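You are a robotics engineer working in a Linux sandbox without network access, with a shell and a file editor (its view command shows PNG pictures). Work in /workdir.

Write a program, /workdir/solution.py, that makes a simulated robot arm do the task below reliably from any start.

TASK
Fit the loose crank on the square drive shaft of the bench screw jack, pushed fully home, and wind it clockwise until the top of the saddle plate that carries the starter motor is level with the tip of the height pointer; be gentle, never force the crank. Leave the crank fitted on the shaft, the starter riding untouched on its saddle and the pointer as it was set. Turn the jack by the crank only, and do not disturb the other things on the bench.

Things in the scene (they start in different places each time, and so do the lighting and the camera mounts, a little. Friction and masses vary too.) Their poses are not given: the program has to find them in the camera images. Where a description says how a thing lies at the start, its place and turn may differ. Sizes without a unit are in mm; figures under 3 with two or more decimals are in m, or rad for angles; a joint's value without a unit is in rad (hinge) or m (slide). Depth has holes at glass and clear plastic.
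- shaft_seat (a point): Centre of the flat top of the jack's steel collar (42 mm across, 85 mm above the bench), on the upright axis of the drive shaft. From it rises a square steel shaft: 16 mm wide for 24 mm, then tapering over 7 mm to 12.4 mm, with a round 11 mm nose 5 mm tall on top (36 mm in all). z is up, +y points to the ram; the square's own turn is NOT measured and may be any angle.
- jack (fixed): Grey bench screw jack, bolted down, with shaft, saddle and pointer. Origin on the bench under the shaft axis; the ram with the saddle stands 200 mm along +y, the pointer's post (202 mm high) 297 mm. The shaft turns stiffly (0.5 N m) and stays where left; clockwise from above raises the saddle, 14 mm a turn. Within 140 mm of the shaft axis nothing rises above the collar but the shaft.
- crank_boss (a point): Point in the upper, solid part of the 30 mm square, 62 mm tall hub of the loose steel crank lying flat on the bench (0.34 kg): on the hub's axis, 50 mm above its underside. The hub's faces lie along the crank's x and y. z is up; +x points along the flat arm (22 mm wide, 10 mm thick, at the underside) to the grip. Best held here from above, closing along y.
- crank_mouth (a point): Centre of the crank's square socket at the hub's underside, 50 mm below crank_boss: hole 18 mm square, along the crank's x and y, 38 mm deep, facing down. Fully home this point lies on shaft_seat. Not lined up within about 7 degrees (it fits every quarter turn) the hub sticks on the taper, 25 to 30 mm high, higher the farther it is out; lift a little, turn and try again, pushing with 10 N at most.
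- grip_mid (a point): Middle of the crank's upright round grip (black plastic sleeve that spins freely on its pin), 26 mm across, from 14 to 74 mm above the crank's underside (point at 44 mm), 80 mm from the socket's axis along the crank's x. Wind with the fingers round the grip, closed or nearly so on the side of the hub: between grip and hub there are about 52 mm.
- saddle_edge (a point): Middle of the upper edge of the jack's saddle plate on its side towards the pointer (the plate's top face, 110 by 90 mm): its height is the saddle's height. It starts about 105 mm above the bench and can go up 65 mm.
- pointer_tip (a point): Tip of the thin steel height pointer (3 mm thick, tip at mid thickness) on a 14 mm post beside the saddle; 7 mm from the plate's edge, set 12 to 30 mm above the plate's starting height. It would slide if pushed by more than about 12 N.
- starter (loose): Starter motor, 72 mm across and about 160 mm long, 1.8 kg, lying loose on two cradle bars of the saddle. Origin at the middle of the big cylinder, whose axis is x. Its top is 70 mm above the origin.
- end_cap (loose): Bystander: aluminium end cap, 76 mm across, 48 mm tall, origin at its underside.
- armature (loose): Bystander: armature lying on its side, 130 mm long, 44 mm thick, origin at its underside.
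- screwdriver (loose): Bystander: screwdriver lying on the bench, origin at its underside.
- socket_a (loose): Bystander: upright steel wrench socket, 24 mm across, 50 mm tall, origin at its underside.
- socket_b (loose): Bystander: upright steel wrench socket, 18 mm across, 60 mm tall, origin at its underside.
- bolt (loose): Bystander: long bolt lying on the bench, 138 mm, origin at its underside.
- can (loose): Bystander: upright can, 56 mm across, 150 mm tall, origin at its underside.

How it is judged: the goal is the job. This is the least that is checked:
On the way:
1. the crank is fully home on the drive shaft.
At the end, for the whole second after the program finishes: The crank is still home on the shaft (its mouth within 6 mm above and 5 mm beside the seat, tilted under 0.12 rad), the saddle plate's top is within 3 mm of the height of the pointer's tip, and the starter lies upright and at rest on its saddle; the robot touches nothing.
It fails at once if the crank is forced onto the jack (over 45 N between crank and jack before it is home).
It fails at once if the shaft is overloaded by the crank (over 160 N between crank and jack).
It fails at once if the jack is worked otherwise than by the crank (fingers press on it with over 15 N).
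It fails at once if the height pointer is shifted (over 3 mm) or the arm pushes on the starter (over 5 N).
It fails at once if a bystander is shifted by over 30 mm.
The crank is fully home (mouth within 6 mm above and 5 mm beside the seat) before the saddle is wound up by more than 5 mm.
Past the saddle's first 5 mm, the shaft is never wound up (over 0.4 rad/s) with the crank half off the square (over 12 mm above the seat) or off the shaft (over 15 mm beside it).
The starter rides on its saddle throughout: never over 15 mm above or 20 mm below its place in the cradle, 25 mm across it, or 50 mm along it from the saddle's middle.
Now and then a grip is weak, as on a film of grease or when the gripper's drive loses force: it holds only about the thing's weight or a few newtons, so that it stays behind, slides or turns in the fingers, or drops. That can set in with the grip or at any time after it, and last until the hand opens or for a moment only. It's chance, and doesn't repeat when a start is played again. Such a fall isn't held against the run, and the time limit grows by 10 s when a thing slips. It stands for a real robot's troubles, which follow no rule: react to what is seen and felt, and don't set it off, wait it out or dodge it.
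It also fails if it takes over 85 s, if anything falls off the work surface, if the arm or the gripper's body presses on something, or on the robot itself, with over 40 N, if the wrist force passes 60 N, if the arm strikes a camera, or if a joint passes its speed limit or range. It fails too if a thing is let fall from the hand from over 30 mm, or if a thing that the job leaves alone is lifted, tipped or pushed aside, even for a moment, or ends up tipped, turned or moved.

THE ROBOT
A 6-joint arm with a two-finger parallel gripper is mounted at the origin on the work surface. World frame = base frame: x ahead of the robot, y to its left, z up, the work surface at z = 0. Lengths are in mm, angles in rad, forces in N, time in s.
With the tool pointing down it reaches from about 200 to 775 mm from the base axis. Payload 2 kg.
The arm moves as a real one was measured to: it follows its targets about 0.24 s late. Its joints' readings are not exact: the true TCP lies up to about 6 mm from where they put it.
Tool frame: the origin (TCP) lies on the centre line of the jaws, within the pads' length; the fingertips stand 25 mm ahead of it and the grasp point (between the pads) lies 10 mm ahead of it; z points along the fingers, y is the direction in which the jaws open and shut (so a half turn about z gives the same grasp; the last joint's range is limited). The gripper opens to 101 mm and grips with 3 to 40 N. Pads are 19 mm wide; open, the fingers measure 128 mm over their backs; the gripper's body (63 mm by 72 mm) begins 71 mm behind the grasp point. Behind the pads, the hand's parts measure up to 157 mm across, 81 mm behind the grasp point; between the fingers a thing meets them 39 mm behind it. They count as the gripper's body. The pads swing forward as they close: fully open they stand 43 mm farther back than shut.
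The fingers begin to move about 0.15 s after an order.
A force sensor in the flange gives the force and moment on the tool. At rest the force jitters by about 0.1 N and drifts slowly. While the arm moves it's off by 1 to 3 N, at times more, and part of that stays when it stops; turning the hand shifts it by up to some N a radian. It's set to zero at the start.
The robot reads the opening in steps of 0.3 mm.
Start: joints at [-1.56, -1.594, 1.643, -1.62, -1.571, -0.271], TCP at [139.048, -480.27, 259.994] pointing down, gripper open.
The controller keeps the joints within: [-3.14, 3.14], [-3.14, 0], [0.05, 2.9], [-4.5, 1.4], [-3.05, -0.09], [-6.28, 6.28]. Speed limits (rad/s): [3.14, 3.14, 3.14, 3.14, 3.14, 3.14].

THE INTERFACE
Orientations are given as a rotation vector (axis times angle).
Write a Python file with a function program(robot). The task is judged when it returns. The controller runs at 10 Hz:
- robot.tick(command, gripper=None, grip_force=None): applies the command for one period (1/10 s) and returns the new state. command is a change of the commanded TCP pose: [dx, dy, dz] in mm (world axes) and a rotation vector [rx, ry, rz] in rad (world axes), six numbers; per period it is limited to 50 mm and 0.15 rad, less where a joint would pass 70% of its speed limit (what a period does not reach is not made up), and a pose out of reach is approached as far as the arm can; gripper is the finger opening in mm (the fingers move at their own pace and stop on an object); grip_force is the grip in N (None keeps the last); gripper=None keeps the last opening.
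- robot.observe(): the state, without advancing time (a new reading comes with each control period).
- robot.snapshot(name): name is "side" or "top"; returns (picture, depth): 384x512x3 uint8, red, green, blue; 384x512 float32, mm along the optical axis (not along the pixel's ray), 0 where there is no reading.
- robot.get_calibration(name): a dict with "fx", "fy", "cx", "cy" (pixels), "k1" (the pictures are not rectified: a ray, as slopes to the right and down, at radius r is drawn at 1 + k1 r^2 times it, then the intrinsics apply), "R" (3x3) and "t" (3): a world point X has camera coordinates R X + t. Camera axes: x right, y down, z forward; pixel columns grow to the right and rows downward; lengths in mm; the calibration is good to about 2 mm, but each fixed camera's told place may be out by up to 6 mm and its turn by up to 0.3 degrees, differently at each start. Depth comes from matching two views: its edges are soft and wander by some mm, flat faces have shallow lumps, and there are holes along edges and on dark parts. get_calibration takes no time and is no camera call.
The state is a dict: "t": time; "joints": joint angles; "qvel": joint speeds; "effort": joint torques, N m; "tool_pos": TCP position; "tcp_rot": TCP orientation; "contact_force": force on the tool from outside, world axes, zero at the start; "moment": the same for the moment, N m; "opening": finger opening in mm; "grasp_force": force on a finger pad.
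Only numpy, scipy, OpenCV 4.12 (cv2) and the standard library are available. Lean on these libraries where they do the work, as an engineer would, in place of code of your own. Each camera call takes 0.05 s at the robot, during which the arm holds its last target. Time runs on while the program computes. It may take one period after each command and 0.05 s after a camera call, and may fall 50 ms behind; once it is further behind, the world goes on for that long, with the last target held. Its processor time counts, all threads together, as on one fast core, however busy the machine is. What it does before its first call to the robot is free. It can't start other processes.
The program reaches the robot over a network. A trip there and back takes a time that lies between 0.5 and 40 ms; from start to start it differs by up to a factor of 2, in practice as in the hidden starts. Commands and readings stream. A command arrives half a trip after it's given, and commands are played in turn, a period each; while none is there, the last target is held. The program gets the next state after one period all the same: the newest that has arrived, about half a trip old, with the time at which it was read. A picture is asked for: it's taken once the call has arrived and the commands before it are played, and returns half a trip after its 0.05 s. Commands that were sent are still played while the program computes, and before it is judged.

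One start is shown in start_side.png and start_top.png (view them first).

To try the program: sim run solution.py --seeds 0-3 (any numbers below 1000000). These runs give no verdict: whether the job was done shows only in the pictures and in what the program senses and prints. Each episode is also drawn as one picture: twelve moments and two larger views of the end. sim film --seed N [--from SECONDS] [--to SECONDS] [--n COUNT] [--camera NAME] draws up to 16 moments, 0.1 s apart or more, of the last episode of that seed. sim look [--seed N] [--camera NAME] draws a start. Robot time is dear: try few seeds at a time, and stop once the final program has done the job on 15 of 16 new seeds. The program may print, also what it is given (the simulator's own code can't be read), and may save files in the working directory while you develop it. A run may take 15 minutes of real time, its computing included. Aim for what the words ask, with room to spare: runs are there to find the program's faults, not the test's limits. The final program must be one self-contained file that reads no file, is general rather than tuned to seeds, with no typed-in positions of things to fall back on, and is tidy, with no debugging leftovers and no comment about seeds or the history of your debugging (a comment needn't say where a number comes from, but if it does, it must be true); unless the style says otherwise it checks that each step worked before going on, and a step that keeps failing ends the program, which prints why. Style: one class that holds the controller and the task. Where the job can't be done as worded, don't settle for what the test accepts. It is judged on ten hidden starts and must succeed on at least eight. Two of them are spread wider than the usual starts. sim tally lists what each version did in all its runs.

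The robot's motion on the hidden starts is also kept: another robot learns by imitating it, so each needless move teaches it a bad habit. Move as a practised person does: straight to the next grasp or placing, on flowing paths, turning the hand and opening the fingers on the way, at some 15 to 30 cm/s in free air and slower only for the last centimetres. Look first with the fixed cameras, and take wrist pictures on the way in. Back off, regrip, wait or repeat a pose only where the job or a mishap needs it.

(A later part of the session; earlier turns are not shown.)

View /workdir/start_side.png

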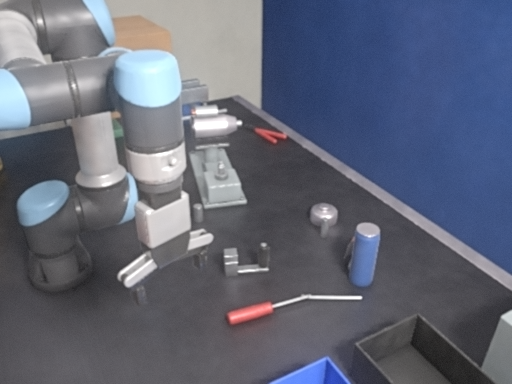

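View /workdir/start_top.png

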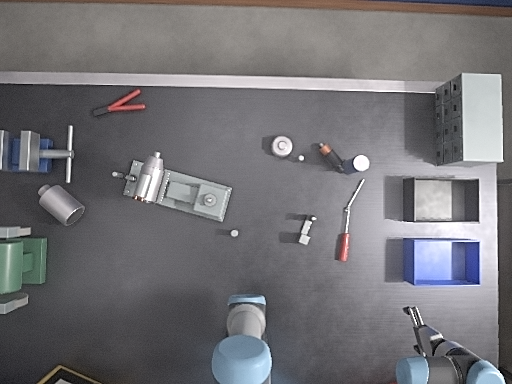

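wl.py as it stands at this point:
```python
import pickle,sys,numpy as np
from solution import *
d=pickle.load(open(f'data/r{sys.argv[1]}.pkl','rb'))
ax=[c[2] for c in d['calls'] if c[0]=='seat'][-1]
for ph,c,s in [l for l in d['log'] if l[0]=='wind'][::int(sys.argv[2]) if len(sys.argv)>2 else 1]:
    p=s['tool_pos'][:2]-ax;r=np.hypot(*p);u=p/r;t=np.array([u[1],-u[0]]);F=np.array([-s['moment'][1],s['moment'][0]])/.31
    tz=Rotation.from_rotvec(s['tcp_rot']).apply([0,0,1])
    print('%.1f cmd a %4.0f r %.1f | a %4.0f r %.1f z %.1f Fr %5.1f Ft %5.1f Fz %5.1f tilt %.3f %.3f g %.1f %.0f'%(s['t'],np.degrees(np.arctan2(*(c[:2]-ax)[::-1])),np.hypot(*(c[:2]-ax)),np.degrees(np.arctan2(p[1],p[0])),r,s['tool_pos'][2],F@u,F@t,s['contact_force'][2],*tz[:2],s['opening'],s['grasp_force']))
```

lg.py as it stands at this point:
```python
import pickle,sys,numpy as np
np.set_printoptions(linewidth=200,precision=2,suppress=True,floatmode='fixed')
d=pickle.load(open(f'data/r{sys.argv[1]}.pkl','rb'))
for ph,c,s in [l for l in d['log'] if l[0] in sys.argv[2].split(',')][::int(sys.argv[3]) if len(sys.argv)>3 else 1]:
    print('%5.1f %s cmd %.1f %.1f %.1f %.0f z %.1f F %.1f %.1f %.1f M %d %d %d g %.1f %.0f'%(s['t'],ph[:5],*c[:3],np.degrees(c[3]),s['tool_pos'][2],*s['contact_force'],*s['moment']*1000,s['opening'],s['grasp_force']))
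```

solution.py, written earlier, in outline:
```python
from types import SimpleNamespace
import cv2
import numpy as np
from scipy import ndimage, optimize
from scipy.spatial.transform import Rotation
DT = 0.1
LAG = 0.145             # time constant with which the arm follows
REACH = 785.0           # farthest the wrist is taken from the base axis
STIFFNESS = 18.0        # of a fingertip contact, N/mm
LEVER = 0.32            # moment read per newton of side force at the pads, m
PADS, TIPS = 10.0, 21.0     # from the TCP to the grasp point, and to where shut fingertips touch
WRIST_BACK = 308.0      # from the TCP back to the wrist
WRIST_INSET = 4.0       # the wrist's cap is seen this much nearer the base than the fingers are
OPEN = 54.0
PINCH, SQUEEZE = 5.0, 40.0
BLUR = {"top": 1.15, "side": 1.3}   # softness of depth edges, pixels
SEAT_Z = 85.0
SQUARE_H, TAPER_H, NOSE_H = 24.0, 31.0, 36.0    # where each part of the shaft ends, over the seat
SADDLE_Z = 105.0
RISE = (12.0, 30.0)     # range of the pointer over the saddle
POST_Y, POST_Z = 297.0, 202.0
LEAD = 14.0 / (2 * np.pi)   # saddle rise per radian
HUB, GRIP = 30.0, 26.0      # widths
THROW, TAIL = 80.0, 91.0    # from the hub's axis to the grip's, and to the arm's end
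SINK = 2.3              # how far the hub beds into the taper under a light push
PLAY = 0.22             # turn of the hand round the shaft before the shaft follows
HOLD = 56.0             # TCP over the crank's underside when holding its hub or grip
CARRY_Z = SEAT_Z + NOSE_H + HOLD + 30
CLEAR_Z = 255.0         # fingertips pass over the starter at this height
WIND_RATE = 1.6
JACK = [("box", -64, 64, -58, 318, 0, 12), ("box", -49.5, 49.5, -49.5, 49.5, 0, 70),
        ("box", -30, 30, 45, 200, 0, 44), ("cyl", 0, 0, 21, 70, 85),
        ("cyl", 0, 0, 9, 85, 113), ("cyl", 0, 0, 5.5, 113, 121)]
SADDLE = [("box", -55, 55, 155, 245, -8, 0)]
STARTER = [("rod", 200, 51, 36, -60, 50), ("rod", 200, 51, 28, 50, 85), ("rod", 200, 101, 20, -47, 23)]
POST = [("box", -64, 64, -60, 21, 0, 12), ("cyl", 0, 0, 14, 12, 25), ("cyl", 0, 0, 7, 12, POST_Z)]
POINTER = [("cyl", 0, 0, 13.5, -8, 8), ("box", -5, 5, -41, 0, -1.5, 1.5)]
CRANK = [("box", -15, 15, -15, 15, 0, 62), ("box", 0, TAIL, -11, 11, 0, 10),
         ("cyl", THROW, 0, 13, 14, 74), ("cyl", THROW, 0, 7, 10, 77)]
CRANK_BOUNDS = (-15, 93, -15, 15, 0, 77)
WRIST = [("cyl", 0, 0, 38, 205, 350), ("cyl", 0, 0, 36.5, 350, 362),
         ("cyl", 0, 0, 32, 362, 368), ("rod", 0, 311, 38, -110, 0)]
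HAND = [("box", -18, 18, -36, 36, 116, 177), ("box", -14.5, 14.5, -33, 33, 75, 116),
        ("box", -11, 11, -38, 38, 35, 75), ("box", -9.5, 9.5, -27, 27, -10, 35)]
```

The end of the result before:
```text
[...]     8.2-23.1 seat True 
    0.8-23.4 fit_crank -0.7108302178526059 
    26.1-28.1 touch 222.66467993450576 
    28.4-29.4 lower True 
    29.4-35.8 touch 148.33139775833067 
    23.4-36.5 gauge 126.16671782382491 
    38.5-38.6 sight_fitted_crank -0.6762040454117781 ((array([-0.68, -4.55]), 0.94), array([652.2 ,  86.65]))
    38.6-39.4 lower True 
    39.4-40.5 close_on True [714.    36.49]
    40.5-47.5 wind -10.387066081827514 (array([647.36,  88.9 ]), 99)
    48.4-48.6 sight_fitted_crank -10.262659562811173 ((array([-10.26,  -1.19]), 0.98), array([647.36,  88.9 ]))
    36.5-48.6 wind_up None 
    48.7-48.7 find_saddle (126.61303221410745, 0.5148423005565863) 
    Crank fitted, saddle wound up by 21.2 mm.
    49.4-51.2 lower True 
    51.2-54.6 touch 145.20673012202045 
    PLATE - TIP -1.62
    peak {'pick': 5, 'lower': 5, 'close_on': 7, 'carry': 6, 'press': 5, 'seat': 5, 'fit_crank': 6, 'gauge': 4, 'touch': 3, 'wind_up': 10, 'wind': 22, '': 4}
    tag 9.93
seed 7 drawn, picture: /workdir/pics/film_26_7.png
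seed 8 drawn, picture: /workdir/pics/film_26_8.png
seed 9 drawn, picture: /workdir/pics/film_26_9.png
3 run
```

View /workdir/pics/film_26_9.png

```bash
cd /workdir; python3 wl.py 7 2; python3 lg.py 7 close_on | head -12; cat > mc.py <<'E'
from solution import *
import solution
rng=np.random.default_rng(0)
for lim in (45,36,30,25):
    N=[]
    for t in range(1200):
        sq=rng.uniform(0,np.pi/2);z0=rng.normal(0,.4);y=0;tries=[];off=abs(rng.normal(0,1.2))
        while abs(wrap(y-sq,np.pi/2))>.125 and len(tries)<8:
            o=abs(wrap(y-sq,np.pi/2));sp=np.cos(o)+np.sin(o)
            h=30.4 if off>9-6.2*sp+.4 else 21.7+(16-18/sp)*7/3.6
            if h<30: off=0
            else: off*=.5
            tries.append((y,h+z0+rng.normal(0,.3)));n=next_try(tries)
            y=y+np.clip(n-y,-np.radians(lim),np.radians(lim)) if len(tries)==1 else n
        N.append(len(tries)+1)
    print(lim,np.mean(N),np.bincount(N))
E
python3 mc.py
```

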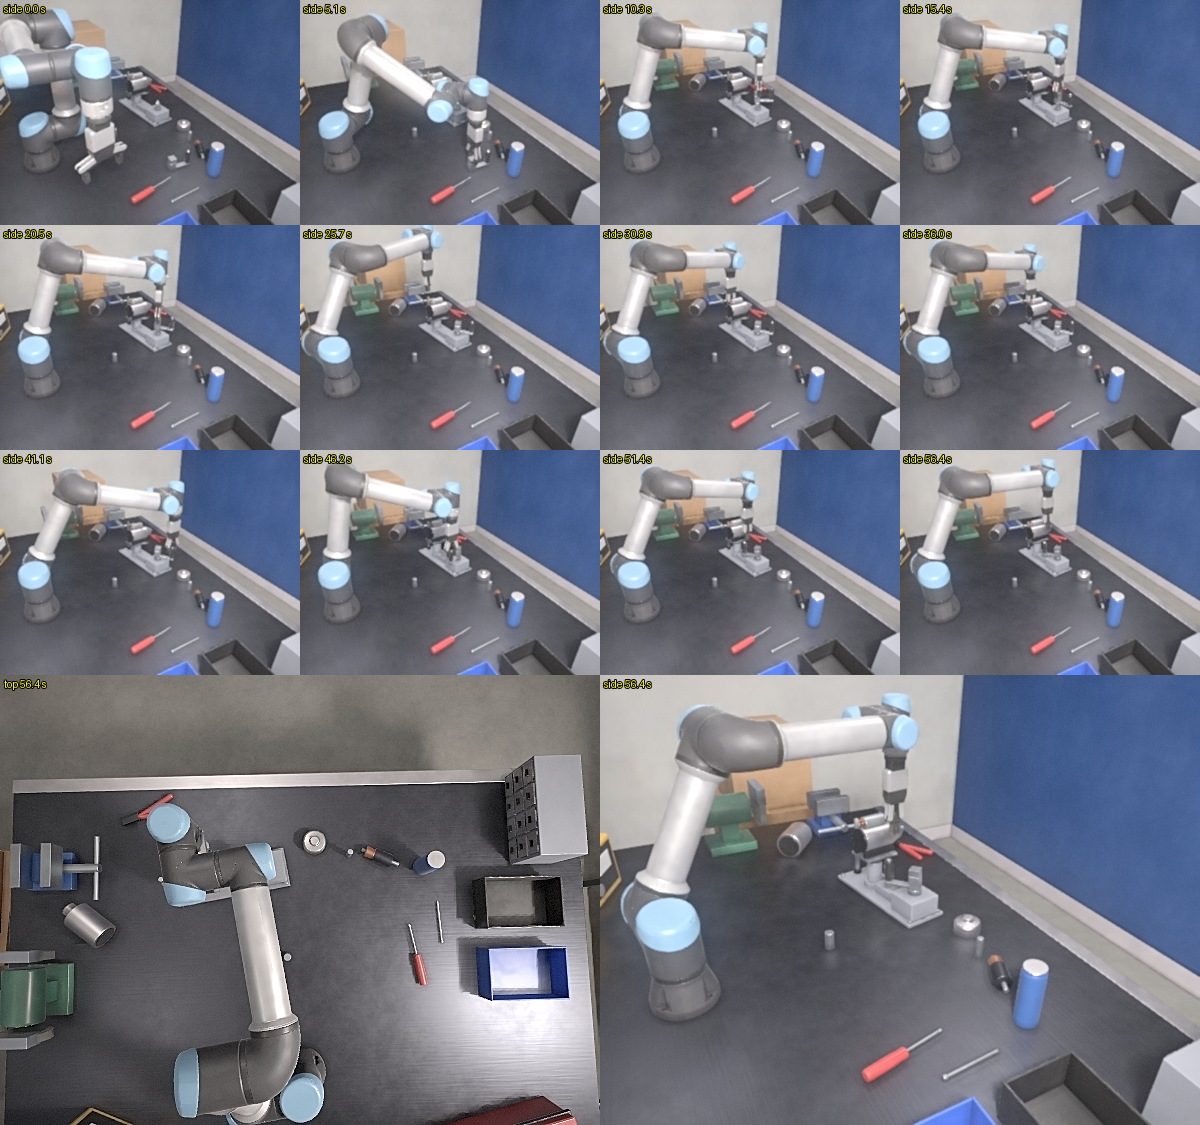

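```text
31.5 cmd a  -33 r 79.7 | a  -32 r 80.2 z 141.4 Fr  -2.1 Ft   1.0 Fz   5.1 tilt 0.000 -0.000 g 24.5 36
31.7 cmd a  -36 r 79.7 | a  -33 r 80.1 z 141.5 Fr  -0.2 Ft   0.0 Fz   4.7 tilt 0.001 -0.000 g 24.5 35
31.9 cmd a  -47 r 80.8 | a  -36 r 80.0 z 141.6 Fr   0.4 Ft  -2.3 Fz   3.6 tilt 0.002 -0.000 g 24.5 35
32.1 cmd a  -64 r 81.3 | a  -44 r 79.5 z 141.4 Fr  -4.9 Ft  -8.6 Fz   4.8 tilt 0.001 0.002 g 24.5 35
32.3 cmd a  -83 r 80.6 | a  -59 r 79.0 z 141.6 Fr  -5.8 Ft -10.3 Fz   0.5 tilt 0.002 0.003 g 24.5 35
32.5 cmd a -101 r 80.0 | a  -76 r 78.3 z 141.7 Fr  -4.9 Ft  -9.9 Fz   1.2 tilt 0.003 0.002 g 24.5 35
32.7 cmd a -119 r 79.8 | a  -95 r 77.9 z 142.0 Fr  -3.2 Ft  -9.9 Fz   1.8 tilt 0.003 0.001 g 24.5 35
32.9 cmd a -138 r 79.9 | a -113 r 77.7 z 142.3 Fr  -1.2 Ft -10.0 Fz   2.9 tilt 0.004 -0.001 g 24.5 35
33.1 cmd a -156 r 80.4 | a -131 r 77.8 z 142.5 Fr   2.4 Ft -10.3 Fz   6.7 tilt 0.004 -0.003 g 24.5 36
33.3 cmd a -174 r 81.5 | a -149 r 78.3 z 142.5 Fr   7.3 Ft -10.6 Fz  10.4 tilt 0.003 -0.004 g 24.5 36
33.5 cmd a  168 r 83.1 | a -167 r 79.1 z 142.4 Fr  10.7 Ft -10.8 Fz  13.7 tilt 0.001 -0.004 g 24.5 37
33.7 cmd a  150 r 84.5 | a  174 r 80.4 z 142.4 Fr  10.2 Ft -10.6 Fz  15.1 tilt 0.000 -0.003 g 24.5 38
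33.9 cmd a  133 r 85.4 | a  156 r 81.8 z 142.4 Fr   7.8 Ft  -9.8 Fz  11.6 tilt -0.001 -0.002 g 24.5 38
34.1 cmd a  115 r 85.7 | a  138 r 83.0 z 142.6 Fr   6.8 Ft  -9.3 Fz   6.8 tilt -0.002 -0.001 g 24.5 37
34.3 cmd a   97 r 85.9 | a  121 r 83.8 z 142.8 Fr   7.2 Ft  -9.4 Fz   5.8 tilt -0.002 0.000 g 24.5 36
34.5 cmd a   79 r 85.9 | a  103 r 84.3 z 142.9 Fr   6.4 Ft  -9.5 Fz   4.5 tilt -0.002 0.001 g 24.5 36
34.7 cmd a   61 r 85.6 | a   85 r 84.5 z 143.0 Fr   4.7 Ft  -9.6 Fz   4.0 tilt -0.002 0.001 g 24.5 36
34.9 cmd a   43 r 84.8 | a   67 r 84.2 z 143.0 Fr   2.4 Ft  -9.5 Fz   3.2 tilt -0.002 0.002 g 24.5 36
35.1 cmd a   24 r 83.9 | a   49 r 83.5 z 143.1 Fr   0.6 Ft  -9.4 Fz   4.3 tilt -0.001 0.002 g 24.5 36
35.3 cmd a    6 r 83.0 | a   31 r 82.5 z 143.1 Fr  -1.2 Ft  -9.2 Fz   4.5 tilt -0.001 0.002 g 24.5 37
35.5 cmd a  -13 r 82.1 | a   12 r 81.3 z 143.2 Fr  -3.1 Ft  -8.9 Fz   4.8 tilt -0.000 0.002 g 24.5 37
35.7 cmd a  -32 r 81.3 | a   -6 r 80.1 z 143.2 Fr  -4.4 Ft  -8.5 Fz   4.2 tilt -0.000 0.002 g 24.5 37
35.9 cmd a  -51 r 80.8 | a  -25 r 79.0 z 143.0 Fr  -5.6 Ft  -8.3 Fz   3.7 tilt -0.000 0.002 g 24.5 36
36.1 cmd a  -70 r 80.6 | a  -44 r 78.2 z 143.0 Fr  -7.0 Ft  -8.3 Fz   0.2 tilt 0.000 0.003 g 24.5 36
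36.3 cmd a  -89 r 80.6 | a  -64 r 77.6 z 143.0 Fr  -8.6 Ft  -8.4 Fz  -0.0 tilt 0.000 0.003 g 24.5 36
36.5 cmd a -108 r 80.7 | a  -83 r 77.3 z 143.1 Fr  -9.9 Ft  -8.5 Fz  -3.1 tilt 0.001 0.003 g 24.5 36
36.7 cmd a -127 r 80.9 | a -102 r 77.3 z 143.3 Fr -10.7 Ft  -8.5 Fz  -4.7 tilt 0.002 0.003 g 24.5 36
36.9 cmd a -145 r 81.3 | a -120 r 77.5 z 143.4 Fr -10.2 Ft  -8.5 Fz  -3.0 tilt 0.003 0.001 g 24.5 36
37.1 cmd a -163 r 81.9 | a -139 r 78.0 z 143.4 Fr  -7.7 Ft  -8.6 Fz  -1.0 tilt 0.003 -0.000 g 24.5 36
37.3 cmd a  179 r 82.8 | a -157 r 78.8 z 143.3 Fr  -3.4 Ft  -8.7 Fz   1.7 tilt 0.003 -0.002 g 24.5 37
37.5 cmd a  163 r 83.6 | a -175 r 79.8 z 143.2 Fr   0.2 Ft  -8.9 Fz   4.0 tilt 0.002 -0.003 g 24.5 37
37.7 cmd a  153 r 83.4 | a  169 r 81.0 z 143.0 Fr   1.5 Ft  -8.7 Fz   7.8 tilt 0.001 -0.003 g 24.5 38
37.9 cmd a  149 r 83.2 | a  157 r 81.9 z 142.9 Fr   0.6 Ft  -8.4 Fz   7.1 tilt 0.001 -0.002 g 24.5 38
38.1 cmd a  149 r 83.1 | a  152 r 82.4 z 142.9 Fr  -1.5 Ft  -8.1 Fz   5.3 tilt 0.001 -0.002 g 24.5 37
  4.2 close cmd 460.8 -155.7 56.0 -13 z 65.4 F -2.0 -0.3 -0.5 M 6 43 18 g 53.9 0
  4.3 close cmd 460.8 -155.7 56.0 -13 z 60.6 F -2.6 0.7 0.5 M 16 39 28 g 53.0 0
  4.4 close cmd 460.8 -155.7 56.0 -13 z 58.1 F -1.4 0.6 0.2 M 20 42 28 g 43.0 0
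  4.5 close cmd 460.8 -155.7 56.0 -13 z 56.9 F -1.7 1.2 0.4 M 22 22 35 g 39.7 0
  4.6 close cmd 460.8 -155.7 56.0 -13 z 56.4 F -1.8 1.5 0.1 M 29 28 31 g 37.5 0
  4.7 close cmd 460.8 -155.7 56.0 -13 z 56.2 F -1.7 1.7 0.5 M 32 33 26 g 35.5 0
  4.8 close cmd 460.8 -155.7 56.0 -13 z 56.1 F -1.9 1.5 0.8 M 23 32 24 g 34.2 0
  4.9 close cmd 460.8 -155.7 56.0 -13 z 56.0 F -1.8 1.4 0.8 M 35 22 30 g 32.6 0
  5.0 close cmd 460.8 -155.7 56.0 -13 z 56.0 F -1.7 1.4 0.9 M 23 28 33 g 31.0 0
  5.1 close cmd 460.8 -155.7 56.0 -13 z 56.0 F -3.8 2.3 6.7 M 309 701 -44 g 30.0 5
  5.2 close cmd 460.8 -155.7 56.0 -13 z 56.1 F -8.2 4.1 15.1 M 1093 1992 -112 g 29.4 31
 30.3 close cmd 654.0 -40.7 141.0 81 z 150.2 F 0.2 -1.2 0.5 M -35 2 -16 g 53.9 0
45 2.4175 [  0 189 455 432 114  10]
36 2.4383333333333335 [  0 184 417 511  66  21   1]
30 2.435 [  0 187 378 576  44  15]
25 2.5025 [  0 173 329 646  28  22   2]
```

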